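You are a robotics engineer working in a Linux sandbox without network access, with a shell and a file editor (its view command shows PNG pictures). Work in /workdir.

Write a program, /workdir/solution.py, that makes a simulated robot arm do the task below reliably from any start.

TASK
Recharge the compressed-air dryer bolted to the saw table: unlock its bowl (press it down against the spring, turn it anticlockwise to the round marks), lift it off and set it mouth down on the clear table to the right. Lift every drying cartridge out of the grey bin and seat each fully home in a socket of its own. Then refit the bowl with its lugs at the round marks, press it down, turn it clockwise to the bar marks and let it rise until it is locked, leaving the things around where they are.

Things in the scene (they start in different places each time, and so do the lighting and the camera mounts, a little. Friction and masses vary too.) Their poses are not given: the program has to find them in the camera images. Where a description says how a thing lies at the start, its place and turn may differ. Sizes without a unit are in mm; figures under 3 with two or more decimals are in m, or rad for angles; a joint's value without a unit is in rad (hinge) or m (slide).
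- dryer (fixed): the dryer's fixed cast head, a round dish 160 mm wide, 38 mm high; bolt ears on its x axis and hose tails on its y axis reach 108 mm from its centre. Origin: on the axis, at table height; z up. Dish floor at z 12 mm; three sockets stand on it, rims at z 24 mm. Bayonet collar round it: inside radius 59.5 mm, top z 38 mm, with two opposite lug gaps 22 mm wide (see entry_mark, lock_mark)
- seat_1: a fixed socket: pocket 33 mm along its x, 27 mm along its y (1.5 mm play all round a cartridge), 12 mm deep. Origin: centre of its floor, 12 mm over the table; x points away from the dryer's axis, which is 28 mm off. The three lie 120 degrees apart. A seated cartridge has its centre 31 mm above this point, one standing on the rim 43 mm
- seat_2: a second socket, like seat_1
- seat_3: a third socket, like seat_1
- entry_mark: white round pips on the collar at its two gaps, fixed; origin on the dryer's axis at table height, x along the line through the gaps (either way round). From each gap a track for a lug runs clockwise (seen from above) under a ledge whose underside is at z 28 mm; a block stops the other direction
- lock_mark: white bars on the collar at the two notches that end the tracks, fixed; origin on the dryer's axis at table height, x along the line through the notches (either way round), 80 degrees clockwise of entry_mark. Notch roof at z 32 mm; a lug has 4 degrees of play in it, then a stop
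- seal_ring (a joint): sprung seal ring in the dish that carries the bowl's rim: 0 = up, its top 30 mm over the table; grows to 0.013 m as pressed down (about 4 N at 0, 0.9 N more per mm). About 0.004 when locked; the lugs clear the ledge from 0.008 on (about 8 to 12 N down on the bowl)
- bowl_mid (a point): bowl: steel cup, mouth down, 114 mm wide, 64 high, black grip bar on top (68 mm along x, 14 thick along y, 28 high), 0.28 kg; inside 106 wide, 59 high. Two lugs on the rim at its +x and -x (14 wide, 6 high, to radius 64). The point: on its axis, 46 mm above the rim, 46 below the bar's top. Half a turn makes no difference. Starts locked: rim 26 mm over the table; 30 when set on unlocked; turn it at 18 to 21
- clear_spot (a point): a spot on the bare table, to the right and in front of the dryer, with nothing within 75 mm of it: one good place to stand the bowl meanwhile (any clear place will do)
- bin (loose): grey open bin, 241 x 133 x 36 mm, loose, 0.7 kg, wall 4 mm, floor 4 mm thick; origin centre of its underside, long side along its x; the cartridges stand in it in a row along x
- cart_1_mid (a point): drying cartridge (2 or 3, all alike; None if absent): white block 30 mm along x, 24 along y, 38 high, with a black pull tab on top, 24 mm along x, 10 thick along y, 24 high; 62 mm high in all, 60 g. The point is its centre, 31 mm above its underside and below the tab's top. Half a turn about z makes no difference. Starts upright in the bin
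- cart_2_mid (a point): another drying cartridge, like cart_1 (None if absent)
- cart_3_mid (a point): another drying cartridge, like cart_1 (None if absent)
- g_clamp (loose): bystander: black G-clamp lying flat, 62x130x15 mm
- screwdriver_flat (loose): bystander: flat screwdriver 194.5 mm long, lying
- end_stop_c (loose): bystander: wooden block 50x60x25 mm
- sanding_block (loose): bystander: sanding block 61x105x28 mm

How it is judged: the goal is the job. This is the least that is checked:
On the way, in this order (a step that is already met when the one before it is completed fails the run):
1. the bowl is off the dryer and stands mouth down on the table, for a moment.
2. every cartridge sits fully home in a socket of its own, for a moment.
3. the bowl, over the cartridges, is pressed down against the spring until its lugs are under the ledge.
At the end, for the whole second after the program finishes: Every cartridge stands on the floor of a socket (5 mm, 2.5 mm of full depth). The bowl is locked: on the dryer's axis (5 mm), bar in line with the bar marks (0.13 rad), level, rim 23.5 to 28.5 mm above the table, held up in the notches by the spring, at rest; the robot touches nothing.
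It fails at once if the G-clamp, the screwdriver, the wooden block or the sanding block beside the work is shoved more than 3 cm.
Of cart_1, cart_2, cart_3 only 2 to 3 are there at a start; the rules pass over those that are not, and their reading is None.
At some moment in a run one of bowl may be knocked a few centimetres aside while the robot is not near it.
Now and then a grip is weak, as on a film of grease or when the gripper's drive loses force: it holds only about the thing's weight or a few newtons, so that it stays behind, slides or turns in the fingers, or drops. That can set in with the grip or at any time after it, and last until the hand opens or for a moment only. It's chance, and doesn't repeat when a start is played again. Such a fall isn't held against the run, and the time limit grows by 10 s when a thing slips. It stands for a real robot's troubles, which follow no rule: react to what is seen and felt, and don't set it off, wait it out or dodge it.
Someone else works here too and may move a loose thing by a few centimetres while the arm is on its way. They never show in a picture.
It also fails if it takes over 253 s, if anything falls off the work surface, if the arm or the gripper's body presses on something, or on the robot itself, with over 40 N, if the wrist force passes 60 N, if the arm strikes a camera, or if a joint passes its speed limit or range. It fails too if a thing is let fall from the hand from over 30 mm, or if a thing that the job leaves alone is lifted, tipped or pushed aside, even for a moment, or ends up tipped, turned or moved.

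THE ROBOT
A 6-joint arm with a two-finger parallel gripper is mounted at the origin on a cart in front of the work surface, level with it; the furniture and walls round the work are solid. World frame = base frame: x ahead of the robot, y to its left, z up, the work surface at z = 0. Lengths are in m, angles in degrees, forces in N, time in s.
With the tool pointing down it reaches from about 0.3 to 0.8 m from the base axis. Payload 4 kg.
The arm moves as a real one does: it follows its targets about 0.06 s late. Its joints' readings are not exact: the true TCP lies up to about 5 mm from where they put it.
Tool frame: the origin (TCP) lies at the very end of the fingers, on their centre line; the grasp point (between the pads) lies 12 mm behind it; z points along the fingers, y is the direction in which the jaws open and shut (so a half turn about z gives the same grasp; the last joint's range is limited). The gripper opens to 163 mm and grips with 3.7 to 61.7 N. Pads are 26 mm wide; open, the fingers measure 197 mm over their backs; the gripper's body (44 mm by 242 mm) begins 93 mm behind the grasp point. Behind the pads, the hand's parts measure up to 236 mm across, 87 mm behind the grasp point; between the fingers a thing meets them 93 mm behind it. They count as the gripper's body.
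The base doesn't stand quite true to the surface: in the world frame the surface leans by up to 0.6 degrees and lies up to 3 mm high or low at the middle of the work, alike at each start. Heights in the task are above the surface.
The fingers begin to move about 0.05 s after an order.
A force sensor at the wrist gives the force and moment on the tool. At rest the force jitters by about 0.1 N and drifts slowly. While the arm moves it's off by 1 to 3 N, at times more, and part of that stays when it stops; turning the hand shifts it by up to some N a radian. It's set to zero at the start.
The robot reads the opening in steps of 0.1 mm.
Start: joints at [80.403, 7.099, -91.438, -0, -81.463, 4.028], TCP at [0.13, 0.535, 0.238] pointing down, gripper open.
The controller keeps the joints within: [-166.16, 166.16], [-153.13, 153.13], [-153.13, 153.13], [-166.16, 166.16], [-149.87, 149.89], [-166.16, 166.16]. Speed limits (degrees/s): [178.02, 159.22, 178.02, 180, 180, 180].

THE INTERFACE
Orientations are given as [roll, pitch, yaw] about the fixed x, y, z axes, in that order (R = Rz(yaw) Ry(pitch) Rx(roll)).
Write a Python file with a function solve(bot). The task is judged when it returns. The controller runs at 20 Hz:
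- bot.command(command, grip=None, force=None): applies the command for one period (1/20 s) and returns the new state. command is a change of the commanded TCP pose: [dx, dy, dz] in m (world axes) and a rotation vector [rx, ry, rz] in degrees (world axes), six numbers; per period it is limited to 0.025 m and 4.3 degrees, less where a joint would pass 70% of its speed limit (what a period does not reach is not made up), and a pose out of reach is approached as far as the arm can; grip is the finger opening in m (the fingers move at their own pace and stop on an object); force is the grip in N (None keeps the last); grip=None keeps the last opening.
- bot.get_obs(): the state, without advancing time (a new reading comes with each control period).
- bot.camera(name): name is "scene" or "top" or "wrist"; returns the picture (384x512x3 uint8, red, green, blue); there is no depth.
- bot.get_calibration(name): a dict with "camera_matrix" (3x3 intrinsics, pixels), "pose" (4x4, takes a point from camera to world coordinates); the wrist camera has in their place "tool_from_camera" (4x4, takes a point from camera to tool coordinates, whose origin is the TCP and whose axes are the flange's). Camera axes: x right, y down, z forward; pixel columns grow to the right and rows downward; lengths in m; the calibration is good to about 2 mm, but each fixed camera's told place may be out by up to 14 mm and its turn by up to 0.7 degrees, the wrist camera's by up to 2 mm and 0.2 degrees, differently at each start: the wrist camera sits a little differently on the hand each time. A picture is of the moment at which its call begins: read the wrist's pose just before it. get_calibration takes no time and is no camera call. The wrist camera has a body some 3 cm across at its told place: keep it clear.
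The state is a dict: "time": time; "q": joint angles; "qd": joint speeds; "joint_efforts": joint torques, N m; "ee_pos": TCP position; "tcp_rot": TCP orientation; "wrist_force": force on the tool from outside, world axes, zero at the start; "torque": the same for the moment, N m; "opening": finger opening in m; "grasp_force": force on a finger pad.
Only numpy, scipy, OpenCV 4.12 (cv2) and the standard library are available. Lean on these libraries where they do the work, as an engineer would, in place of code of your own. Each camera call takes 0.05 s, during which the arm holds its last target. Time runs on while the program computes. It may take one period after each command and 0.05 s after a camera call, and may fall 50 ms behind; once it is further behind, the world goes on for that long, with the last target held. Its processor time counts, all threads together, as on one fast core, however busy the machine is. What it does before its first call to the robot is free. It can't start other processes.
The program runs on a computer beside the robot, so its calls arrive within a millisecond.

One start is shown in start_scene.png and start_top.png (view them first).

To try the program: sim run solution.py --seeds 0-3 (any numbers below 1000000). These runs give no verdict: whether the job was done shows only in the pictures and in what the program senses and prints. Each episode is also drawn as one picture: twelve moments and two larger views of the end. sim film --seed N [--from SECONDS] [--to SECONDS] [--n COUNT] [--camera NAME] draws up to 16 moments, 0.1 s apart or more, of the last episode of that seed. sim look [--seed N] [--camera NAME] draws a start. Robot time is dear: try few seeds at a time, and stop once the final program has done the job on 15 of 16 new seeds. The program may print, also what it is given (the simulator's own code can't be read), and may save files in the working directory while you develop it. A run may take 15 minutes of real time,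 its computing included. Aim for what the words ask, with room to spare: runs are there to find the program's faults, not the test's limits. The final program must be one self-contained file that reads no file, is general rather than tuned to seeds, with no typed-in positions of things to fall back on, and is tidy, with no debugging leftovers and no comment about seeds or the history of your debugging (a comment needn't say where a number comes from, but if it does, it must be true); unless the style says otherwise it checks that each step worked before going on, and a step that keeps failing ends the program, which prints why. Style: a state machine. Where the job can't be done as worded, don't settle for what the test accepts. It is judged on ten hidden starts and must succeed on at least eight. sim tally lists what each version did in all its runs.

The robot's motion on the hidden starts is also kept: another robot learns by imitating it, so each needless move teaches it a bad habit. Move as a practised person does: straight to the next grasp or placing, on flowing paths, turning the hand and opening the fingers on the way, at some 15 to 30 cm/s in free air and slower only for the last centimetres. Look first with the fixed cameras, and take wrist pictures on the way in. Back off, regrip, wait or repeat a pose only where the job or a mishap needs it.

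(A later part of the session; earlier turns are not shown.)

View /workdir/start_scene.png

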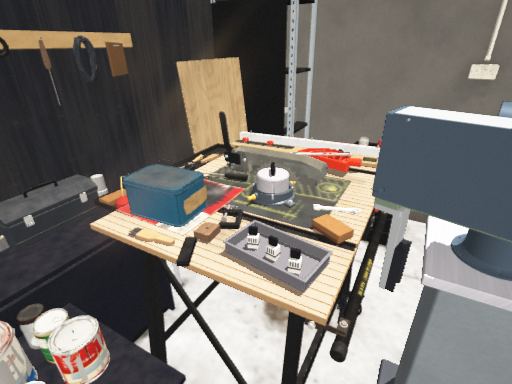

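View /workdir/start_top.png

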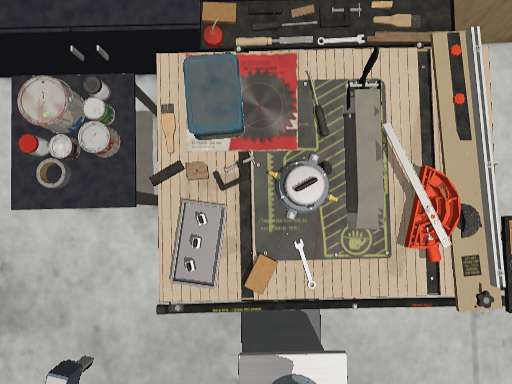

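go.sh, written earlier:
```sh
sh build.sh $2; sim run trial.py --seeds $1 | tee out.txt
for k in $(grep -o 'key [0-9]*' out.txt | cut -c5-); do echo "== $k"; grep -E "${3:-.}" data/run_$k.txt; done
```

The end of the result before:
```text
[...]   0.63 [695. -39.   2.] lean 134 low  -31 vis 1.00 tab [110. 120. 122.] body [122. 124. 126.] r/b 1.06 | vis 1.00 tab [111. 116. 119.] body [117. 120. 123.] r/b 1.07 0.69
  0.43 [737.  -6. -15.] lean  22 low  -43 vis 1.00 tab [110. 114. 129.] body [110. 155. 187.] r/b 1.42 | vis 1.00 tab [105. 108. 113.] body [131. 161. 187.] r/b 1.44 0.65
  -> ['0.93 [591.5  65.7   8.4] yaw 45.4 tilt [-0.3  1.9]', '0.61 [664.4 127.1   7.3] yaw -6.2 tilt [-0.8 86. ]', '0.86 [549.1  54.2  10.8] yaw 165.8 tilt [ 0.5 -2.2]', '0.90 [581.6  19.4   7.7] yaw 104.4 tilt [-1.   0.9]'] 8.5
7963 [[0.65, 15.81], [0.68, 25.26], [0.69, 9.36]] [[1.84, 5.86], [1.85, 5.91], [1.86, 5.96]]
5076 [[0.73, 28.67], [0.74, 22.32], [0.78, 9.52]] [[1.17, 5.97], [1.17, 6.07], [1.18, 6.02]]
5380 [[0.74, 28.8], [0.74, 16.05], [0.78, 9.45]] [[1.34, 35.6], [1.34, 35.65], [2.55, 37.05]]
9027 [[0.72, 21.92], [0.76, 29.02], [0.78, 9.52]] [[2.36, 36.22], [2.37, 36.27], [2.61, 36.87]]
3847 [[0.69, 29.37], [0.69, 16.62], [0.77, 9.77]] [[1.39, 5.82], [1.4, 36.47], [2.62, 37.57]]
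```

```bash
cd /workdir && python3 - <<'E'
p='dev/vision.py'; s=open(p).read()
old=s[s.index("def fallen_cartridges("):s.index("def fallen_bowl")]
new='''def plausible(views, shape, match, table):
    """Whether a stereo match is good, rests over the table and shows its colours in both views."""
    if match.score < 0.65:
        return False
    points = apply(match.pose, points_of(shape))
    return -8 * MM < points[:, 2].min() - table < 0.08 and all(
        view.shows(points).mean() > 0.6 and contrast(view, shape, match.pose) > 2.0 for view in views)


def fallen_cartridges(views, around, ground, table):
    """Matches of the cartridges round a place, however they lie; ground(point) is the height there."""
    shape, rough, found = any_shade(CARTRIDGE), [], []
    for offset in itertools.product(np.arange(-2, 3) * 0.066, repeat=2):
        place = np.array([*(around[:2] + offset), 0.0])
        place[2] = ground(place) + 0.015
        if length(offset) < 0.16:
            rough += slide(views[0], shape, [frame(place) @ pose for pose in FLAT], 0.035)[:6]
    rough = [Match(score + 0.3 * (contrast(views[0], shape, pose) > 1.7), pose) for score, pose in rough
             if score > 0.3 and views[0].shows(apply(pose, points_of(shape))).mean() > 0.6]
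    for spot in distinct(rough, 0.03)[:5]:
        poses = [frame(middle(spot.pose)) @ pose for pose in FLAT + LEANING]
        fits = [stereo_fit(views, shape, match.pose, (0, 0, 0.025))
                for match in slide(views[0], shape, poses, 0.012)[:5] if match.score]
        note("fallen", max(fits, key=score_of, default=NO_MATCH), None, round(spot.score, 2))  # DEV
        found += [match for match in fits if plausible(views, shape, match, table)]
    return distinct(found, 0.04)


'''
s=s.replace(old,new)
s=s.replace('''def turned(shape, yaw):''','''def points_of(shape):
    return np.vstack([part.points for part in shape])


def turned(shape, yaw):''')
open(p,'w').write(s)

p='dev/control.py'; s=open(p).read()
s=s.replace("np.vstack([part.points for part in CARTRIDGE])","points_of(CARTRIDGE)").replace("np.vstack([part.points for part in shape])","points_of(shape)")
s=s.replace("fallen_cartridges(views, place, self.ground)","fallen_cartridges(views, place, self.ground, self.table)")
# catch up lost motion
s=s.replace('''        self.sent = self.set_point()
''','''        self.sent = self.set_point()
        self.rests = np.zeros(2, int)  # periods for which the place and the turn have stood still
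''')
s=s.replace('''    def step(self, lead=0):
        """One control period; lead is in half periods."""
        trim = self.trim()
''','''    def catch_up(self):
        """Order again any motion that the controller has dropped at a joint's speed limit."""
        still = [self.across.remaining() + self.up.remaining() < 0.5 * MM, self.turning() < 0.1]
        self.rests = (self.rests + 1) * still * (not self.yielding and length(self.state["wrist_force"]) < 8)
        if self.rests[0] > 5 and length(self.place - self.sent[:3, 3]) > 4 * MM:
            self.sent[:3, 3], self.rests[0] = self.place, 0
            note("CATCH place")  # DEV
        miss = Rotation.from_matrix(self.pose[:3, :3] @ self.sent[:3, :3].T).as_rotvec(degrees=True)
        if self.rests[1] > 5 and length(miss) > (0.5 if self.rests[0] > 2 else 1.2):
            self.sent[:3, :3], self.rests[1] = self.pose[:3, :3], 0
            note("CATCH turn", None, None, miss)  # DEV

    def step(self, lead=0):
        """One control period; lead is in half periods."""
        self.catch_up()
        self.turn.speed = TURN_RATE - min(length(self.tilt.position), 45.0)
        trim = self.trim()
''')
s=s.replace("CRUISE = 0.28\n","CRUISE, TURN_RATE = 0.28, 75.0\n").replace("Follower(yaw_of(self.pose), 75.0, 200.0)","Follower(yaw_of(self.pose), TURN_RATE, 200.0)")
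# count bookkeeping
s=s.replace("self.expected = self.proven = 2   # how many cartridges were seen, and seen from close by","self.expected = 2                 # how many cartridges there are")
s=s.replace("        self.proven = max(self.proven, len(self.seated) + 1)\n        if self.expected < 3","        if self.expected < 3")
s=s.replace("            self.proven = max(self.proven, len(self.seated) + 1)\n","")
s=s.replace('''        if self.mishaps["find_cartridge"] and len(self.seated) >= self.proven and not self.strays:
            self.expected = len(self.seated)
''','''        dropped = self.mishaps["seat_cartridge"] or self.mishaps["fetch_cartridge"]
        if self.mishaps["find_cartridge"] and len(self.seated) == 2 and not dropped:
            self.expected = 2    # the top camera has counted one too many
''')
s=s.replace("touched = arm.lower(hand[2, 3], hand[2, 3] + 0.03, 0.018, touch=4.0)","touched = arm.lower(hand[2, 3], max(hand[2, 3] + 0.02, self.table + 0.042), 0.02, touch=4.0)")
s=s.replace('''        if failed in (self.park_bowl, self.refit_bowl):
            self.bowl = frame(arm.place)
''','''        if failed == self.seat_cartridge and gap(arm.place, self.cartridge[:3, 3]) < 0.06 < gap(arm.place, self.dryer[:3, 3]):
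            return self.take_cartridge
        if failed in (self.park_bowl, self.refit_bowl):
            self.bowl = frame(arm.place)
''')
open(p,'w').write(s)
E
sed -i 's/fallen_cartridges(views,around,ground)/fallen_cartridges(views,around,ground,dry[2])/' t_fall.py
OMP_NUM_THREADS=1 OPENBLAS_NUM_THREADS=1 python3 t_fall.py inj1/run_0995:{7,12,21,23,25,27,29,31,33} inj1/run_2974:{14,16,30} inj1/run_8245:35 | cut -c1-170 | awk '/==|->/{print;next}{print substr($0,1,50)}'
```

```text
== inj1/run_0995:7
  0.82 [572. 317.  28.] lean   1 low    2 vis 1.00
  0.90 [509. 310.  27.] lean   1 low    2 vis 1.00
  0.56 [603.  63.  19.] lean 139 low  -12 vis 1.00
  0.49 [388. 127. -32.] lean  25 low  -59 vis 1.00
  0.45 [556.  79. -62.] lean 138 low  -96 vis 1.00
  -> ['0.90 [508.4 310.6   2.2] yaw 4.0 tilt [0.3 0.9]', '0.82 [571.6 317.    2.7] yaw 13.5 tilt [0.9 1. ]'] 5.51
== inj1/run_0995:12
  0.73 [593.   6. -17.] lean 141 low  -48 vis 1.00
  0.61 [628. 127.  23.] lean 145 low   -9 vis 1.00
  0.41 [430. 130.   5.] lean  68 low  -16 vis 0.95
  0.55 [692. 169.  -6.] lean 144 low  -39 vis 1.00
  0.67 [610.  66.  20.] lean 135 low   -8 vis 1.00
  -> ['0.67 [597.6  53.1  37.6] yaw 137.1 tilt [-96.2  94.3]'] 5.2
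== inj1/run_0995:21
  0.55 [627. 388.  58.] lean 152 low   23 vis 1.00
  0.45 [534. 232.  -8.] lean  58 low  -33 vis 1.00
  0.53 [587. 125. -12.] lean 141 low  -47 vis 1.00
  0.43 [430. 261.  27.] lean  90 low   14 vis 1.00
  0.57 [548. 377.  -6.] lean  93 low  -21 vis 1.00
  -> [] 5.98
== inj1/run_0995:23
  0.55 [687. 179.  22.] lean 145 low  -14 vis 1.00
  0.43 [716. 387.  56.] lean  53 low   30 vis 1.00
  0.56 [628. 369. -15.] lean  92 low  -30 vis 1.00
  0.68 [736. 129.  -8.] lean 139 low  -39 vis 1.00
  0.53 [677. 204.   0.] lean  92 low  -12 vis 1.00
  -> [] 5.11
== inj1/run_0995:25
  0.56 [629. 402.  37.] lean 150 low    1 vis 1.00
  0.50 [697. 409.  16.] lean 136 low  -13 vis 1.00
  0.60 [783. 407.  13.] lean 138 low  -16 vis 0.89
  0.59 [648. 274.  11.] lean 123 low  -13 vis 1.00
  0.66 [795. 535. -81.] lean 137 low -115 vis 1.00
  -> [] 4.34
== inj1/run_0995:27
  0.88 [558.  45.  35.] lean   1 low    9 vis 1.00
  0.62 [639. 117.  24.] lean 139 low  -10 vis 1.00
  0.35 [529. 110.  42.] lean  22 low   14 vis 1.00
  0.58 [714. 131. -28.] lean  66 low  -52 vis 1.00
  0.41 [546.  22. -10.] lean 131 low  -38 vis 1.00
  -> ['0.88 [559.   45.1   9.7] yaw 166.6 tilt [-0.7 -1.2]'] 6.38
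== inj1/run_0995:29
  0.86 [558.  47.  32.] lean   2 low    7 vis 0.82
  0.51 [499.  46.  -1.] lean  93 low  -13 vis 0.75
  0.66 [637. 127.  12.] lean 138 low  -22 vis 1.00
  0.45 [594.  75. -39.] lean 128 low  -70 vis 1.00
  0.47 [569. 108.  12.] lean 136 low  -21 vis 1.00
  -> ['0.86 [557.9  47.4   7.3] yaw -11.4 tilt [1.9 0.7]'] 6.86
== inj1/run_0995:31
  0.92 [515. 278.  24.] lean  60 low   -0 vis 1.00
  0.67 [669. 396.  10.] lean 144 low  -22 vis 1.00
  0.63 [619. 200. -95.] lean  94 low -111 vis 1.00
  0.43 [506. 252.  40.] lean 103 low   21 vis 1.00
  0.54 [651. 320.  27.] lean 143 low   -8 vis 1.00
  -> ['0.92 [515.7 299.5  11.2] yaw -91.9 tilt [59.9 -0.9]'] 6.52
== inj1/run_0995:33
  0.87 [517. 304.  16.] lean  90 low    1 vis 1.00
  0.54 [572. 248.  39.] lean  88 low   22 vis 1.00
  0.41 [575. 464. -90.] lean  94 low -105 vis 0.37
  0.37 [677. 321.  -4.] lean 144 low  -40 vis 1.00
  0.49 [428. 260.  43.] lean  71 low   22 vis 1.00
  -> ['0.87 [517.7 328.7  15.8] yaw -92.9 tilt [90.1 -4.1]'] 5.97
== inj1/run_2974:14
  0.85 [488. -19.  36.] lean   3 low   10 vis 1.00
  0.88 [542.  -9.  33.] lean  91 low   20 vis 1.00
  0.42 [ 475. -109.    6.] lean  29 low  -22 vis 1
  0.56 [688. -39.   8.] lean  90 low   -8 vis 1.00
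  0.62 [544.  -5.  29.] lean 146 low   -7 vis 1.00
  -> ['0.88 [525.6  10.2  33.1] yaw 39.5 tilt [69.1 59.4]', '0.85 [487.  -17.8  10.8] yaw 173.2 tilt [2.3 2.6]'] 5.89
== inj1/run_2974:16
  0.95 [454. 266.  12.] lean  88 low   -1 vis 1.00
  0.59 [438. 296.  11.] lean  87 low   -2 vis 1.00
  0.54 [314. 363.  11.] lean   8 low  -16 vis 1.00
  0.63 [484. 281.   8.] lean  76 low   -9 vis 1.00
  0.35 [319. 268.  16.] lean 110 low   -1 vis 1.00
  -> ['0.95 [446.9 242.   10.5] yaw 161.4 tilt [-83.8  25.6]'] 6.55
== inj1/run_2974:30
  0.88 [529. -50.  33.] lean   1 low    7 vis 1.00
  0.84 [489. -19.  35.] lean   3 low    9 vis 1.00
  0.45 [566. -59.  23.] lean  86 low    7 vis 1.00
  0.59 [682. -76. -20.] lean 134 low  -49 vis 1.00
  0.42 [ 463. -131.    6.] lean  94 low   -7 vis 1
  -> ['0.88 [528.7 -49.8   7.6] yaw 114.6 tilt [-0.4 -0.3]', '0.84 [490.4 -19.2   9.6] yaw 174.3 tilt [-0.1 -2.5]'] 5.68
== inj1/run_8245:35
  0.93 [592.  66.  33.] lean   2 low    8 vis 1.00
  0.86 [548.  54.  36.] lean   2 low   10 vis 1.00
  0.90 [582.  20.  33.] lean   1 low    7 vis 1.00
  0.52 [641. -82. -50.] lean 107 low  -65 vis 1.00
  0.43 [737.  -6. -15.] lean  22 low  -43 vis 1.00
  -> ['0.93 [591.5  65.7   8.4] yaw 45.4 tilt [-0.3  1.9]', '0.90 [581.6  19.4   7.7] yaw 104.4 tilt [-1.   0.9]', '0.86 [549.1  54.2  10.8] yaw 165.8 tilt [ 0.5 -2.2]']
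```

```bash
cd /workdir && sed -i 's/if match.score < 0.65:/if match.score < 0.72:/' dev/vision.py && cat > scen.json <<'E'
{"5076": [["unlock",1,"yaw>-40",14],["seat_cartridge",1,"z>0.10",6],["lock",1,"yaw<-40",14]],
 "5380": [["seat_cartridge",1,"True",12],["seat_cartridge",3,"d<0.085",6],["refit_bowl",1,"z>0.11",6]],
 "9027": [["park_bowl",1,"z>0.108",6],["seat_cartridge",2,"d<0.04 and z<0.085",6]]}
E
sh go.sh 1-3 dev/inj.py '\*\*\*|found|INJECT|>|grasps|put|CATCH|fallen 0.[789]'
```

```text
seed 1: ran (88.59 s, 9.19 s of it while the program computed)
  peaks (forces smoothed over 0.04 s; joint_speed as a share of its limit): {'wrist_N': 60.13, 'joint_speed': 0.6}; upsets: ['bowl knocked at 35.9 s']
  printed:
    key 5076
    5.4 s, unlock: the bowl doesn't turn with the hand
    18.9 s, seat_cartridge: it slipped out of the fingers
    66.4 s, take_bowl: the hand ran into something
    70.9 s, take_bowl: the hand ran into something
    75.2 s, take_bowl: the hand ran into something
    79.7 s, take_bowl: the hand ran into something
    84.1 s, take_bowl: the hand ran into something
    88.5 s, take_bowl: the hand ran into something
    Stopped: take_bowl keeps failing (the hand ran into something).
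seed 2: ran (184.61 s, 23.61 s of it while the program computed)
  peaks (forces smoothed over 0.04 s; joint_speed as a share of its limit): {'wrist_N': 53.76, 'joint_speed': 0.61}; upsets: ['bowl knocked at 42.6 s']
  printed:
    key 5380
    13.1 s, seat_cartridge: it slipped out of the fingers
    26.2 s, seat_cartridge: it slipped out of the fingers
    159.7 s, take_bowl: the hand ran into something
    164.2 s, take_bowl: the hand ran into something
    169.0 s, take_bowl: the hand ran into something
    174.1 s, take_bowl: the hand ran into something
    178.7 s, take_bowl: the hand ran into something
    183.3 s, take_bowl: the hand ran into something
    Stopped: take_bowl keeps failing (the hand ran into something).
seed 3: ran (49.15 s, 0.9 s of it while the program computed)
  peaks (forces smoothed over 0.04 s; joint_speed as a share of its limit): {'wrist_N': 22.07, 'joint_speed': 0.6}; upsets: ['bowl knocked at 35.1 s']
  printed:
    key 9027
    7.4 s, park_bowl: it slipped out of the fingers
    26.7 s, seat_cartridge: the cartridge met the socket's rim
    40.5 s, refit_bowl: the bowl met the collar
    Done: 3 cartridges seated, bowl locked.
seed 1 drawn, picture: /workdir/pics/film_20_1.png
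seed 2 drawn, picture: /workdir/pics/film_20_2.png
seed 3 drawn, picture: /workdir/pics/film_20_3.png
3 run
== 5076
 0.00 #-1 > survey 
 0.16 #0 > grip_on_dryer 
 4.16 #2 > unlock 
 5.26 #2 INJECT [0.5525 0.0375 0.0799]
*** 5.4 s, unlock: the bowl doesn't turn with the hand
 5.36 #2 > find_bowl 
 9.15 #4 found 0.93 [550.8  37.8  17.7] y46.6 lean 0 axis[ 0. -0.  1.] x[0.69 0.73 0.  ] 
 9.15 #4 > grip_on_dryer 
11.00 #6 > unlock 
12.20 #6 > park_bowl 
14.80 #7 > choose 
15.05 #8 > take_cartridge 
18.00 #10 > seat_cartridge 
18.45 #10 INJECT [0.5576 0.2435 0.1024]
*** 18.9 s, seat_cartridge: it slipped out of the fingers
18.90 #10 > find_cartridge 
22.57 #12 fallen 0.85 [545.3 245.7  12.8] y140.0 lean 90 axis[0.62 0.78 0.  ] x[-0.78  0.62 -0.02] 0.83
22.73 #12 > choose 
22.73 #12 > take_cartridge 
24.78 #14 > seat_cartridge 
28.33 #17 > choose 
28.43 #18 > take_cartridge 
31.08 #20 > seat_cartridge 
34.68 #23 > choose 
34.78 #24 > find_cartridge 
34.88 #24 CATCH turn [ 0.1372 -1.0139  0.0085]
35.18 #24 CATCH turn [-0.2771  1.7822 -0.1778]
38.23 #26 fallen 0.85 [545.3 246.3   8.6] y143.6 lean 82 axis[0.64 0.76 0.14] x[-0.77  0.64  0.07] 1.1
38.88 #26 > fetch_cartridge 
38.88 #26 grasps [(np.float64(13.3), 0), (np.float64(12.9), 0), (np.float64(12.8), 0), (np.float64(12.8), 0), (np.float64(12.5), 0), (np.float64(12.4), 0)]
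42.23 #26 CATCH turn [ 0.4943 -0.562   0.1341]
42.33 #26 > put_in_bin 
44.63 #26 put 1.00 [483.6 247.5  13.1] y160.0 lean 90 axis[0.34 0.94 0.  ] x[-0.94  0.34 -0.  ] 0.0005
45.23 #26 > find_cartridge 
48.03 #28 fallen 0.95 [482.7 244.6  11.1] y160.9 lean 89 axis[0.31 0.95 0.02] x[-0.95  0.31 -0.01] 1.18
48.67 #28 > fetch_cartridge 
52.33 #28 > put_in_bin 
53.48 #28 CATCH place 
56.23 #28 put 1.00 [492.  270.4   2.3] y160.0 0.0015
56.77 #28 > take_cartridge 
59.42 #30 > seat_cartridge 
62.67 #33 > choose 
62.67 #33 > take_bowl 
*** 66.4 s, take_bowl: the hand ran into something
66.42 #37 > find_bowl 
69.36 #39 found 0.80 [ 378.8 -162.    -6.5] y59.8 lean 2 axis[ 0.01 -0.03  1.  ] x[0.5  0.86 0.02] 
69.36 #39 > take_bowl 
*** 70.9 s, take_bowl: the hand ran into something
70.86 #41 > find_bowl 
73.72 #43 found 0.81 [ 379.1 -162.    -6.2] y59.8 lean 2 axis[ 0.01 -0.03  1.  ] x[0.5  0.86 0.02] 
73.72 #43 > take_bowl 
*** 75.2 s, take_bowl: the hand ran into something
75.22 #45 > find_bowl 
78.21 #47 found 0.82 [ 379.2 -161.8   -6.4] y59.8 lean 2 axis[ 0.   -0.03  1.  ] x[0.5  0.86 0.03] 
78.21 #47 > take_bowl 
*** 79.7 s, take_bowl: the hand ran into something
79.71 #49 > find_bowl 
82.57 #51 found 0.82 [ 379.8 -162.8   -5.7] y59.9 lean 1 axis[ 0.   -0.02  1.  ] x[0.5  0.86 0.01] 
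82.57 #51 > take_bowl 
*** 84.1 s, take_bowl: the hand ran into something
84.07 #53 > find_bowl 
87.04 #55 found 0.80 [ 379.4 -162.4   -6.7] y59.8 lean 2 axis[ 0.01 -0.03  1.  ] x[0.5  0.86 0.02] 
87.04 #55 > take_bowl 
*** 88.5 s, take_bowl: the hand ran into something
*** Stopped: take_bowl keeps failing (the hand ran into something).
== 5380
 0.00 #-1 > survey 
 0.17 #0 > grip_on_dryer 
 4.17 #2 > unlock 
 6.42 #2 > park_bowl 
 9.07 #3 > choose 
 9.32 #4 > take_cartridge 
12.32 #6 > seat_cartridge 
12.32 #6 INJECT [0.5134 0.2793 0.0428]
*** 13.1 s, seat_cartridge: it slipped out of the fingers
13.07 #6 > find_cartridge 
16.29 #8 fallen 0.91 [511.5 281.3   1.4] y149.1 lean 3 axis[ 0.03 -0.04  1.  ] x[-0.86  0.51  0.05] 1.12
16.57 #8 fallen 0.86 [581.9 264.3   2.6] y22.5 lean 2 axis[ 0.01 -0.03  1.  ] x[ 0.92  0.38 -0.  ] 1.1
16.78 #8 fallen 0.80 [450.2 303.8   1. ] y124.7 lean 5 axis[ 0.06 -0.06  1.  ] x[-0.57  0.82  0.08] 1.09
16.96 #8 > take_cartridge 
18.56 #10 > seat_cartridge 
22.41 #13 > choose 
22.51 #14 > take_cartridge 
24.76 #17 > seat_cartridge 
25.76 #18 INJECT [0.5811 0.1188 0.1311]
*** 26.2 s, seat_cartridge: it slipped out of the fingers
26.21 #18 > find_cartridge 
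29.02 #20 fallen 0.93 [590.5  80.   36.4] y-0.3 lean 93 axis[-0.26 -0.96 -0.06] x[ 0.93 -0.27  0.26] 1.1
29.66 #20 > fetch_cartridge 
29.66 #20 grasps [(np.float64(6.8), 0), (np.float64(6.3), 0), (np.float64(-2.6), 2), (np.float64(-3.1), 2), (np.float64(-3.1), 2), (np.float64(-5.1), 0)]
32.46 #20 > put_in_bin 
35.36 #20 put 1.00 [547.4 312.1  15.4] y-15.7 lean 90 axis[-0.27 -0.96 -0.  ] x[ 0.96 -0.27 -0.  ] 0.0031
35.91 #20 > choose 
35.91 #20 > take_cartridge 
37.86 #22 > seat_cartridge 
41.56 #25 > choose 
41.66 #26 > find_cartridge 
41.76 #26 CATCH turn [ 0.0386 -1.0114 -0.0493]
43.71 #27 CATCH turn [-0.1877  1.2202 -0.0636]
45.16 #28 fallen 0.83 [547.4 307.5   3.8] y-15.7 lean 77 axis[-0.27 -0.94  0.22] x[ 0.96 -0.27  0.  ] 1.19
45.48 #28 fallen 0.74 [685.2 194.1   5.2] y11.4 lean 104 axis[ 0.14 -0.96 -0.25] x[0.99 0.13 0.05] 0.89
45.87 #28 > fetch_cartridge 
45.87 #28 grasps [(np.float64(13.8), 0), (np.float64(13.4), 0), (np.float64(13.3), 0), (np.float64(13.3), 0), (np.float64(13.0), 0), (np.float64(12.9), 0)]
49.32 #28 > put_in_bin 
51.57 #28 put 1.00 [532.1 317.6  11.1] y-15.2 lean 90 axis[-0.27 -0.96 -0.  ] x[ 0.96 -0.27  0.  ] -0.0013
52.17 #28 > find_cartridge 
55.12 #30 fallen 0.84 [531.6 321.    6.2] y-15.3 lean 80 axis[-0.25 -0.96  0.17] x[ 0.97 -0.25 -0.01] 1.2
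55.43 #30 fallen 0.79 [635.4 148.3  21.6] y-115.0 lean 145 axis[-0.14 -0.55 -0.82] x[ 0.02  0.83 -0.56] 0.89
55.74 #30 > fetch_cartridge 
55.74 #30 grasps [(np.float64(13.7), 0), (np.float64(13.3), 0), (np.float64(13.2), 0), (np.float64(13.2), 0), (np.float64(12.9), 0), (np.float64(12.8), 0)]
59.19 #30 > put_in_bin 
61.19 #30 put 1.00 [532.1 317.7  12. ] y-15.2 lean 90 axis[-0.27 -0.96 -0.  ] x[ 0.96 -0.27  0.  ] -0.0004
61.79 #30 > find_cartridge 
64.72 #32 fallen 0.84 [532.1 315.6   2.9] y-17.3 lean 77 axis[-0.29 -0.93  0.23] x[ 0.95 -0.3   0.  ] 1.17
65.36 #32 > fetch_cartridge 
65.36 #32 grasps [(np.float64(13.8), 0), (np.float64(13.4), 0), (np.float64(13.3), 0), (np.float64(13.3), 0), (np.float64(13.0), 0), (np.float64(12.9), 0)]
68.76 #32 > put_in_bin 
71.11 #32 put 1.00 [532.5 317.9  10. ] y-15.2 lean 90 axis[-0.27 -0.96 -0.  ] x[ 0.96 -0.27  0.01] -0.0021
71.71 #32 > find_cartridge 
74.58 #34 fallen 0.81 [531.8 317.6   4.4] y-13.9 lean 76 axis[-0.26 -0.94  0.24] x[ 0.97 -0.26  0.02] 1.16
75.17 #34 > fetch_cartridge 
75.17 #34 grasps [(np.float64(13.6), 0), (np.float64(13.2), 0), (np.float64(13.1), 0), (np.float64(13.1), 0), (np.float64(12.8), 0), (np.float64(12.7), 0)]
78.67 #34 > put_in_bin 
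80.82 #34 put 1.00 [532.  317.8  12.4] y-15.2 lean 90 axis[-0.27 -0.96 -0.  ] x[ 0.96 -0.27  0.  ] 0.0004
81.42 #34 > find_cartridge 
84.21 #36 fallen 0.82 [532.5 318.7   4. ] y-17.5 lean 78 axis[-0.28 -0.94  0.2 ] x[ 0.96 -0.29 -0.01] 1.21
84.43 #36 fallen 0.72 [643.1 133.1 -10.7] y-25.8 lean 144 axis[-0.14 -0.57 -0.81] x[ 0.99 -0.09 -0.12] 0.89
84.72 #36 > fetch_cartridge 
84.72 #36 grasps [(np.float64(13.7), 0), (np.float64(13.3), 0), (np.float64(13.2), 0), (np.float64(13.2), 0), (np.float64(12.9), 0), (np.float64(12.8), 0)]
88.12 #36 > put_in_bin 
90.32 #36 put 1.00 [532.2 317.8  10.8] y-15.2 lean 90 axis[-0.27 -0.96 -0.  ] x[ 0.96 -0.27  0.  ] -0.0016
90.92 #36 > find_cartridge 
93.60 #38 fallen 0.83 [532.5 317.2   2.1] y-17.0 lean 75 axis[-0.29 -0.92  0.25] x[ 0.96 -0.3   0.  ] 1.19
94.18 #38 > fetch_cartridge 
94.18 #38 grasps [(np.float64(13.8), 0), (np.float64(13.4), 0), (np.float64(13.3), 0), (np.float64(13.3), 0), (np.float64(13.0), 0), (np.float64(12.9), 0)]
97.58 #38 > put_in_bin 
100.23 #38 put 1.00 [532.  317.6  14.4] y-15.2 lean 90 axis[-0.27 -0.96 -0.  ] x[ 0.96 -0.27  0.  ] 0.002
100.83 #38 > find_cartridge 
103.47 #40 fallen 0.85 [531.7 319.    1.8] y-15.8 lean 75 axis[-0.26 -0.93  0.25] x[ 0.96 -0.27 -0.01] 1.2
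103.75 #40 fallen 0.73 [641.5 132.5 -12.3] y-15.1 lean 144 axis[-0.08 -0.58 -0.81] x[ 1.   -0.04 -0.07] 0.9
104.04 #40 > fetch_cartridge 
104.04 #40 grasps [(np.float64(13.7), 0), (np.float64(13.3), 0), (np.float64(13.2), 0), (np.float64(13.2), 0), (np.float64(12.9), 0), (np.float64(12.8), 0)]
107.44 #40 > put_in_bin 
109.79 #40 put 1.00 [532.5 317.9  10.2] y-15.2 lean 90 axis[-0.27 -0.96 -0.  ] x[ 0.96 -0.27  0.01] -0.0019
110.39 #40 > find_cartridge 
113.28 #42 fallen 0.84 [532.9 318.9   4.7] y-17.0 lean 79 axis[-0.29 -0.94  0.2 ] x[ 0.96 -0.29 -0.  ] 1.22
113.54 #42 fallen 0.73 [629.7 164.3  42.8] y-14.3 lean 138 axis[-0.09 -0.66 -0.75] x[ 1.   -0.06 -0.07] 0.91
113.83 #42 > fetch_cartridge 
113.83 #42 grasps [(np.float64(13.8), 0), (np.float64(13.4), 0), (np.float64(13.3), 0), (np.float64(13.3), 0), (np.float64(13.0), 0), (np.float64(12.9), 0)]
117.23 #42 > put_in_bin 
119.38 #42 put 1.00 [532.1 317.7  11.4] y-15.2 lean 90 axis[-0.27 -0.96 -0.  ] x[ 0.96 -0.27  0.  ] -0.0011
119.98 #42 > find_cartridge 
123.06 #44 fallen 0.84 [532.6 317.3   3.4] y-17.1 lean 78 axis[-0.29 -0.93  0.21] x[ 0.95 -0.3   0.  ] 1.2
123.24 #44 fallen 0.83 [636.5 139.6  -2. ] y-0.1 lean 131 axis[ 0.   -0.76 -0.65] x[ 1.    0.01 -0.01] 0.91
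123.72 #44 > fetch_cartridge 
123.72 #44 grasps [(np.float64(13.8), 0), (np.float64(13.4), 0), (np.float64(13.3), 0), (np.float64(13.3), 0), (np.float64(13.0), 0), (np.float64(12.9), 0)]
127.17 #44 > put_in_bin 
129.42 #44 put 1.00 [532.2 317.8  10.6] y-15.2 lean 90 axis[-0.27 -0.96 -0.  ] x[ 0.96 -0.27  0.  ] -0.0018
130.02 #44 > find_cartridge 
132.60 #46 fallen 0.83 [532.2 318.2   3.3] y-16.9 lean 78 axis[-0.28 -0.94  0.22] x[ 0.96 -0.29 -0.01] 1.23
132.88 #46 fallen 0.74 [636.4 139.7  -1.8] y0.3 lean 131 axis[ 0.01 -0.76 -0.65] x[ 1.    0.01 -0.  ] 0.91
133.25 #46 > fetch_cartridge 
133.25 #46 grasps [(np.float64(13.8), 0), (np.float64(13.4), 0), (np.float64(13.3), 0), (np.float64(13.3), 0), (np.float64(13.0), 0), (np.float64(12.9), 0)]
136.70 #46 > put_in_bin 
138.95 #46 put 1.00 [532.2 317.8  10.6] y-15.2 lean 90 axis[-0.27 -0.96 -0.  ] x[ 0.96 -0.27  0.  ] -0.0019
139.55 #46 > find_cartridge 
142.34 #48 fallen 0.84 [533.1 320.9   8.3] y-16.7 lean 87 axis[-0.28 -0.96  0.05] x[ 0.96 -0.28 -0.  ] 1.23
142.67 #48 fallen 0.77 [636.8 139.5  -2.2] y-1.7 lean 131 axis[-0.01 -0.76 -0.65] x[ 1.   -0.   -0.01] 0.91
142.97 #48 > fetch_cartridge 
146.72 #48 > put_in_bin 
150.78 #48 put 1.00 [525.3 293.9   2.8] y-15.3 0.0022
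151.32 #48 > take_cartridge 
152.18 #49 CATCH place 
153.93 #50 > seat_cartridge 
157.22 #53 > choose 
157.22 #53 > take_bowl 
*** 159.7 s, take_bowl: the hand ran into something
159.68 #55 > find_bowl 
162.72 #57 found 0.88 [ 445.9 -147.9   -6.1] y12.6 lean 2 axis[-0.03 -0.02  1.  ] x[0.98 0.22 0.04] 
162.72 #57 > take_bowl 
*** 164.2 s, take_bowl: the hand ran into something
164.22 #59 > find_bowl 
167.47 #61 found 0.89 [ 447.2 -149.3   -6.1] y13.1 lean 2 axis[-0.03 -0.02  1.  ] x[0.97 0.23 0.03] 
167.47 #61 > take_bowl 
*** 169.0 s, take_bowl: the hand ran into something
168.97 #63 > find_bowl 
172.58 #65 found 0.88 [ 448.3 -150.6   -6.3] y13.3 lean 1 axis[-0.02 -0.02  1.  ] x[0.97 0.23 0.02] 
172.58 #65 > take_bowl 
*** 174.1 s, take_bowl: the hand ran into something
174.08 #67 > find_bowl 
177.17 #69 found 0.85 [ 449.8 -152.2   -5.9] y13.6 lean 1 axis[-0.01 -0.02  1.  ] x[0.97 0.23 0.02] 
177.17 #69 > take_bowl 
*** 178.7 s, take_bowl: the hand ran into something
178.67 #71 > find_bowl 
181.81 #73 found 0.85 [ 451.7 -153.3   -6.1] y13.8 lean 1 axis[-0.02 -0.02  1.  ] x[0.97 0.24 0.02] 
181.81 #73 > take_bowl 
*** 183.3 s, take_bowl: the hand ran into something
*** Stopped: take_bowl keeps failing (the hand ran into something).
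== 9027
 0.00 #-1 > survey 
 0.15 #0 > grip_on_dryer 
 4.45 #2 > unlock 
 6.70 #2 > park_bowl 
 6.95 #2 INJECT [ 0.5742 -0.0136  0.1107]
*** 7.4 s, park_bowl: it slipped out of the fingers
 7.40 #2 > find_bowl 
10.60 #4 found 0.72 [501.2   9.4  15.8] y50.9 lean 22 axis[-0.38 -0.02  0.93] x[0.58 0.77 0.26] 
10.60 #4 > take_bowl 
12.75 #6 > park_bowl 
15.20 #7 > choose 
15.45 #8 > take_cartridge 
18.15 #10 > seat_cartridge 
21.65 #13 > choose 
21.75 #14 > take_cartridge 
24.20 #16 > seat_cartridge 
26.30 #18 INJECT [ 0.5885 -0.039   0.0831]
*** 26.7 s, seat_cartridge: the cartridge met the socket's rim
26.70 #18 > seat_cartridge 
28.85 #20 > choose 
28.95 #21 > take_cartridge 
31.70 #23 > seat_cartridge 
35.35 #26 > choose 
35.35 #26 > take_bowl 
38.00 #29 > refit_bowl 
*** 40.5 s, refit_bowl: the bowl met the collar
40.45 #31 > refit_bowl 
43.00 #32 > grip_on_dryer 
44.55 #34 > lock 
47.05 #34 > check_lock 
*** Done: 3 cartridges seated, bowl locked.
```

```bash
cd /workdir && mkdir -p data/inj2 && cp data/run_5076.* data/run_5380.* data/run_9027.* data/inj2/; python3 tr.py 5076 65.7 66.5; sed -n '/35.35 #26 > take_bowl/,$p' data/run_9027.txt;  python3 tr.py 9027 37.6 40.6 2; python3 - <<'E'
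from dev.u import *
import glob
for f in sorted(glob.glob('data/run_*.pkl')):
    d=pickle.load(open(f,'rb')); out=[]
    for n in d['notes']:
        w=n.replace('[',' ').replace(']',' ').split()
        if len(w)>7 and w[2]=='cartridge':
            v=mkview(d['pics'][int(w[1][1:])],d['shift']); pose=frame(np.array(w[4:7],float)/1000,float(w[7][1:]))
            labels=np.zeros_like(v.hidden)
            for index in (1,0): cv2.fillConvexPoly(labels,np.round(v.hull(CARTRIDGE[index],pose)).astype(np.int32),index+1)
            b=v.grey[labels==2]; c=v.rgb[labels==2][b>=np.median(b)].mean(0); out.append(round(c[0]/c[2],2))
    print(f,np.array(out))
E
```

```text
65.72 [ 378.5 -163.7  110. ] err [-1.2  0.1  2.7] v [ 15. -10. -92.] yaw 60.0 F [0.8 0.2 1. ] [ 0.01 -0.    0.  ] op 37.9 0.0
65.78 [ 379.5 -164.1  104.5] err [-0.1 -0.3  2.7] v [  19.   -9. -109.] yaw 60.0 F [-0.1 -0.2  0.7] [-0.01 -0.03  0.  ] op 37.9 0.0
65.83 [ 379.4 -164.    98.6] err [-0.1 -0.2  2.3] v [  -1.    1. -117.] yaw 60.0 F [-0.5  0.2  0. ] [ 0.   -0.01 -0.  ] op 37.9 0.0
65.88 [ 378.9 -163.8   92.7] err [-0.6  0.1  1.9] v [ -10.    5. -119.] yaw 59.9 F [-1.  -0.6  0.5] [ 0.01 -0.    0.01] op 37.9 0.0
65.92 [ 378.5 -163.7   86.9] err [-1.   0.3  1.3] v [  -8.    3. -115.] yaw 59.9 F [-0.3 -0.9 -0.7] [ 0.01  0.01 -0.  ] op 37.9 0.0
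65.97 [ 378.4 -163.6   81.6] err [-1.1  0.3  0.7] v [  -3.    0. -107.] yaw 59.9 F [ 0.3 -1.4  0.1] [0.01 0.   0.  ] op 37.9 0.0
66.03 [ 378.5 -163.8   76.8] err [-1.   0.2  0.1] v [  2.  -2. -96.] yaw 59.9 F [-1.  -1.1  0.2] [ 0.01 -0.    0.01] op 37.9 0.0
66.08 [ 378.7 -163.8   72.6] err [-0.8  0.1 -0.5] v [  4.  -2. -84.] yaw 59.9 F [-0.5 -0.2  0.7] [ 0.01 -0.    0.01] op 37.9 0.0
66.12 [ 378.9 -163.9   69. ] err [-0.6  0.  -1. ] v [  4.  -1. -72.] yaw 59.9 F [-1.6 -1.  -0.2] [ 0.01 -0.01  0.01] op 37.9 0.0
66.17 [ 379.  -163.9   66. ] err [-0.5 -0.  -1.5] v [  2.  -1. -60.] yaw 59.9 F [-1.1  0.2 -0.5] [ 0.01 -0.    0.  ] op 37.9 0.0
66.22 [ 379.  -164.    63.5] err [-0.5 -0.  -2. ] v [  0.  -0. -49.] yaw 59.9 F [-1.3 -0.7 -0.3] [ 0.01 -0.    0.  ] op 37.9 0.0
66.28 [ 379.  -164.    61.6] err [-0.5 -0.  -2.5] v [  0.  -0. -38.] yaw 59.9 F [-0.9  1.  -0.4] [ 0.01 -0.    0.  ] op 37.9 0.0
66.33 [ 379.2 -164.    60.2] err [-0.3 -0.1 -0.9] v [  4.  -1. -28.] yaw 59.9 F [-0.4  0.   1. ] [0.01 0.01 0.  ] op 37.9 0.0
66.38 [ 379.6 -164.2   59. ] err [ 0.1 -0.2 -2.1] v [  8.  -3. -23.] yaw 59.9 F [-8.2  3.3 40.6] [ 1.19  1.97 -0.  ] op 33.9 19.9
66.42 [ 379.7 -164.2   59. ] err [ 0.2 -0.3 -2.1] v [ 3. -1. -1.] yaw 59.9 F [-9.6  3.5 53.1] [1.11 2.1  0.  ] op 32.5 26.3
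66.47 [ 379.7 -164.3   59. ] err [-0.  -0.  -1.5] v [-0. -1.  0.] yaw 59.9 F [-9.8  6.5 50.5] [1.8  2.19 0.03] op 32.4 25.1
35.35 #26 > take_bowl 
36.15 #27 bowl 0.00 
36.35 #28 bowl 0.57 [348.4 -67.8  -4.3] y34.4 d[-39.3  -3.    0.1] -2.2 
36.95 #29 bowl 0.66 [346.5 -67.7  -4.5] y36.2 d[-1.9  0.2 -0.1] 1.8 
38.00 #29 > refit_bowl 
39.00 #30 held 0.00 [ -0.2   0.  -66.7] y0.0 d[-0.2  0.   0. ] 0.0 
39.00 #30 dryer 0.65 [576.5 -13.2  -3.5] y36.4 d[-0.1  0.6 -0. ] -0.0 
39.60 #31 held 0.00 [ -0.1   0.  -66.7] y0.0 d[0.1 0.  0. ] 0.0 
39.60 #31 dryer 0.88 [576.5 -13.4  -3.5] y36.4 d[ 0.  -0.2  0. ] -0.0 
40.45 #31 seal 0.0069
*** 40.5 s, refit_bowl: the bowl met the collar
40.45 #31 > refit_bowl 
40.95 #32 held 1.00 [  4.6   0.5 -68.1] y0.0 lean 5 axis[-0.09 -0.    1.  ] x[1.   0.   0.09] d[ 4.7  0.5 -1.4] 0.0 
40.95 #32 dryer 0.33 [576.8 -13.4  -3.5] y36.4 d[0.3 0.  0. ] 0.0 
42.55 #32 seal 0.0
43.00 #32 > grip_on_dryer 
43.10 #33 bowl 0.89 [576.5 -13.5  26.7] y36.8 d[ 0.  -0.1  0.2] 0.4 
43.25 #34 bowl 0.87 [576.6 -13.4  26.7] y36.7 d[0.  0.1 0. ] -0.1 
44.55 #34 > lock 
45.00 #34 pressed -0.0004 13.462
47.05 #34 > check_lock 
47.50 #35 locked 0.90 [576.1 -13.7  22.7] y-43.5 d[-0.5 -0.3  0.3] 0.1 
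*** Done: 3 cartridges seated, bowl locked.
37.65 [346.5 -67.8  64.4] err [-0.  -0.1  1.6] v [  2.  -0. -28.] yaw 36.1 F [ 0.9 -0.8  0.4] [-0.    0.   -0.01] op 37.9 0.0
37.75 [347.  -67.8  63. ] err [ 0.5 -0.1  2.2] v [  5.  -0. -14.] yaw 36.1 F [ 0.4 -0.4 -0.3] [-0.   -0.01 -0.01] op 37.9 0.0
37.85 [346.8 -67.7  62.3] err [ 0.3 -0.  -0.2] v [-2.  1. -7.] yaw 36.1 F [ 0.1 -0.6 -0.1] [ 0.    0.   -0.01] op 33.7 0.0
37.95 [346.7 -67.7  62.3] err [ 0.2 -0.  -0.2] v [-1.  0.  0.] yaw 36.1 F [ 0.1 -0.2 -0.4] [ 0.  0. -0.] op 16.6 0.0
38.05 [346.2 -67.6  62.4] err [-0.3  0.1 -1.8] v [-5.  1.  1.] yaw 36.1 F [ 0.9 -0.6 -3.3] [-0.01 -0.05 -0.  ] op 13.9 22.0
38.15 [343.  -67.3  65. ] err [-3.5  0.4 -9.5] v [-31.   3.  26.] yaw 36.1 F [-0.3 -0.2 -5.1] [ 0.03  0.08 -0.  ] op 13.9 22.0
38.25 [342.1 -66.9  77.9] err [ -5.9   0.3 -15.9] v [ -9.   3. 129.] yaw 36.2 F [-0.8  0.1 -3.5] [-0.01  0.04 -0.01] op 13.9 22.0
38.35 [347.4 -66.1 100.7] err [ -9.8  -1.  -13.2] v [ 53.   8. 228.] yaw 36.3 F [-3.2  0.7 -3.6] [-0.03  0.17  0.01] op 13.9 22.0
38.45 [362.8 -63.5 123.2] err [-11.8  -2.4  -5.9] v [155.  26. 225.] yaw 36.4 F [-2.2  0.4 -2. ] [-0.03  0.11 -0.01] op 13.9 22.0
38.55 [384.7 -58.7 138.3] err [-15.1  -3.6  -1.2] v [219.  48. 151.] yaw 36.4 F [-0.1 -1.4 -0.4] [-0.02  0.11 -0.01] op 13.9 22.0
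38.65 [411.3 -52.4 146.1] err [-15.8  -3.6   0.2] v [266.  64.  78.] yaw 36.5 F [-0.2 -1.4 -1.8] [ 0.    0.01 -0.  ] op 13.9 22.0
38.75 [438.6 -45.8 149.5] err [-15.8  -3.4   0.2] v [272.  65.  34.] yaw 36.5 F [-2.1  0.4 -3.8] [ 0.   -0.01 -0.01] op 13.9 22.0
38.85 [465.3 -39.4 151. ] err [-16.3  -3.4   0.4] v [268.  64.  15.] yaw 36.5 F [-0.4 -1.1 -3.2] [ 0.    0.   -0.01] op 13.9 22.0
38.95 [492.5 -33.  151.9] err [-21.3  -4.5   0.8] v [272.  65.   9.] yaw 36.5 F [-3.2 -1.8 -2.8] [-0.03  0.15 -0.  ] op 13.9 22.0
39.10 [526.3 -25.1 151.2] err [-12.5  -2.7  -0. ] v [225.  53.  -5.] yaw 36.5 F [ 0.3 -0.6 -1.9] [-0.01  0.09 -0.  ] op 13.9 22.0
39.20 [545.  -20.4 151.6] err [-8.5 -1.7  0.4] v [187.  46.   5.] yaw 36.5 F [ 1.4 -0.4 -1.6] [ 0.03 -0.1  -0.01] op 13.9 22.0
39.30 [558.5 -17.2 151.7] err [-5.5 -1.   0.5] v [135.  32.   1.] yaw 36.5 F [ 0.9  0.2 -3.8] [ 0.02 -0.08 -0.  ] op 13.9 22.0
39.40 [567.2 -15.1 151.1] err [-3.4 -0.5  3.7] v [87. 21. -6.] yaw 36.5 F [ 0.8 -0.5 -2.3] [ 0.02 -0.1  -0.01] op 13.9 22.0
39.50 [571.9 -13.8 146.5] err [-2.4 -0.1  6.2] v [ 47.  13. -46.] yaw 36.5 F [ 0.7  0.6 -3.3] [ 0.02 -0.03 -0.  ] op 13.9 22.0
39.65 [575.9 -13.  135.3] err [-0.3  0.4  7.8] v [ 27.   6. -75.] yaw 36.4 F [-0.7  0.7 -3.1] [ 0.    0.09 -0.  ] op 13.9 22.0
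39.75 [578.8 -12.9 126.9] err [2.3 0.5 8.6] v [ 28.   1. -84.] yaw 36.4 F [ 0.3 -0.1 -2.5] [ 0.01 -0.11 -0.01] op 13.9 22.0
39.85 [576.5 -12.9 116.3] err [-0.1  0.4  5. ] v [ -23.   -1. -106.] yaw 36.4 F [-1.6 -0.6 -5.3] [-0.    0.03 -0.01] op 13.9 22.0
39.95 [575.6 -13.  109.2] err [-1.   0.3  2.6] v [ -9.  -0. -71.] yaw 36.4 F [-0.4 -0.4 -4.1] [ 0.    0.04 -0.01] op 13.9 22.0
40.05 [576.8 -12.9 105.6] err [0.2 0.4 1.6] v [ 13.   1. -36.] yaw 36.4 F [ 0.1 -0.3 -3.6] [ 0.01 -0.02 -0.01] op 13.9 22.0
40.15 [577.2 -12.9 104.1] err [0.6 0.4 2. ] v [  4.   0. -16.] yaw 36.4 F [ 0.1 -0.8 -3.3] [ 0.   -0.01 -0.  ] op 13.9 22.0
40.25 [577.  -12.9 102.6] err [0.4 0.4 2.6] v [ -2.  -0. -15.] yaw 36.4 F [-0.1 -0.1 -3.1] [ 0.01  0.   -0.01] op 13.9 22.0
40.35 [576.9 -12.9 100.6] err [0.3 0.4 2.6] v [ -1.  -0. -20.] yaw 36.4 F [ 0.1 -0.6 -3.5] [-0.    0.01 -0.01] op 13.9 22.0
40.45 [576.9 -13.   98.4] err [0.3 0.3 2.4] v [  0.  -0. -22.] yaw 36.4 F [-0.  -4.4  1.9] [-0.76  0.05  0.07] op 13.9 22.0
40.55 [576.5 -13.   98. ] err [-0.2  0.3 -6.2] v [-5.  0. -5.] yaw 36.4 F [ 1.  -2.9 -3.5] [-0.59 -0.31 -0.01] op 13.9 22.0
data/run_0995.pkl [1.04 1.02 0.99 1.01 1.03 1.01 1.02 1.  ]
data/run_2974.pkl [0.99 0.99 0.99 0.99 0.99 0.99]
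data/run_3847.pkl [1.01 1.01 1.01 1.   1.01 1.  ]
data/run_5076.pkl [1.03 1.04 1.06 1.05 1.05 1.05 1.05 1.05]
data/run_5380.pkl [1.   1.   1.   1.   1.   1.   1.   1.01 1.   1.  ]
data/run_5522.pkl [0.99 0.98 0.98 0.98]
data/run_7963.pkl [1.11 1.11 1.11 1.11]
data/run_8245.pkl [1.   1.   0.99 0.99 0.99 0.99]
data/run_9027.pkl [1.02 1.02 1.02 1.02 1.03 1.02]
```

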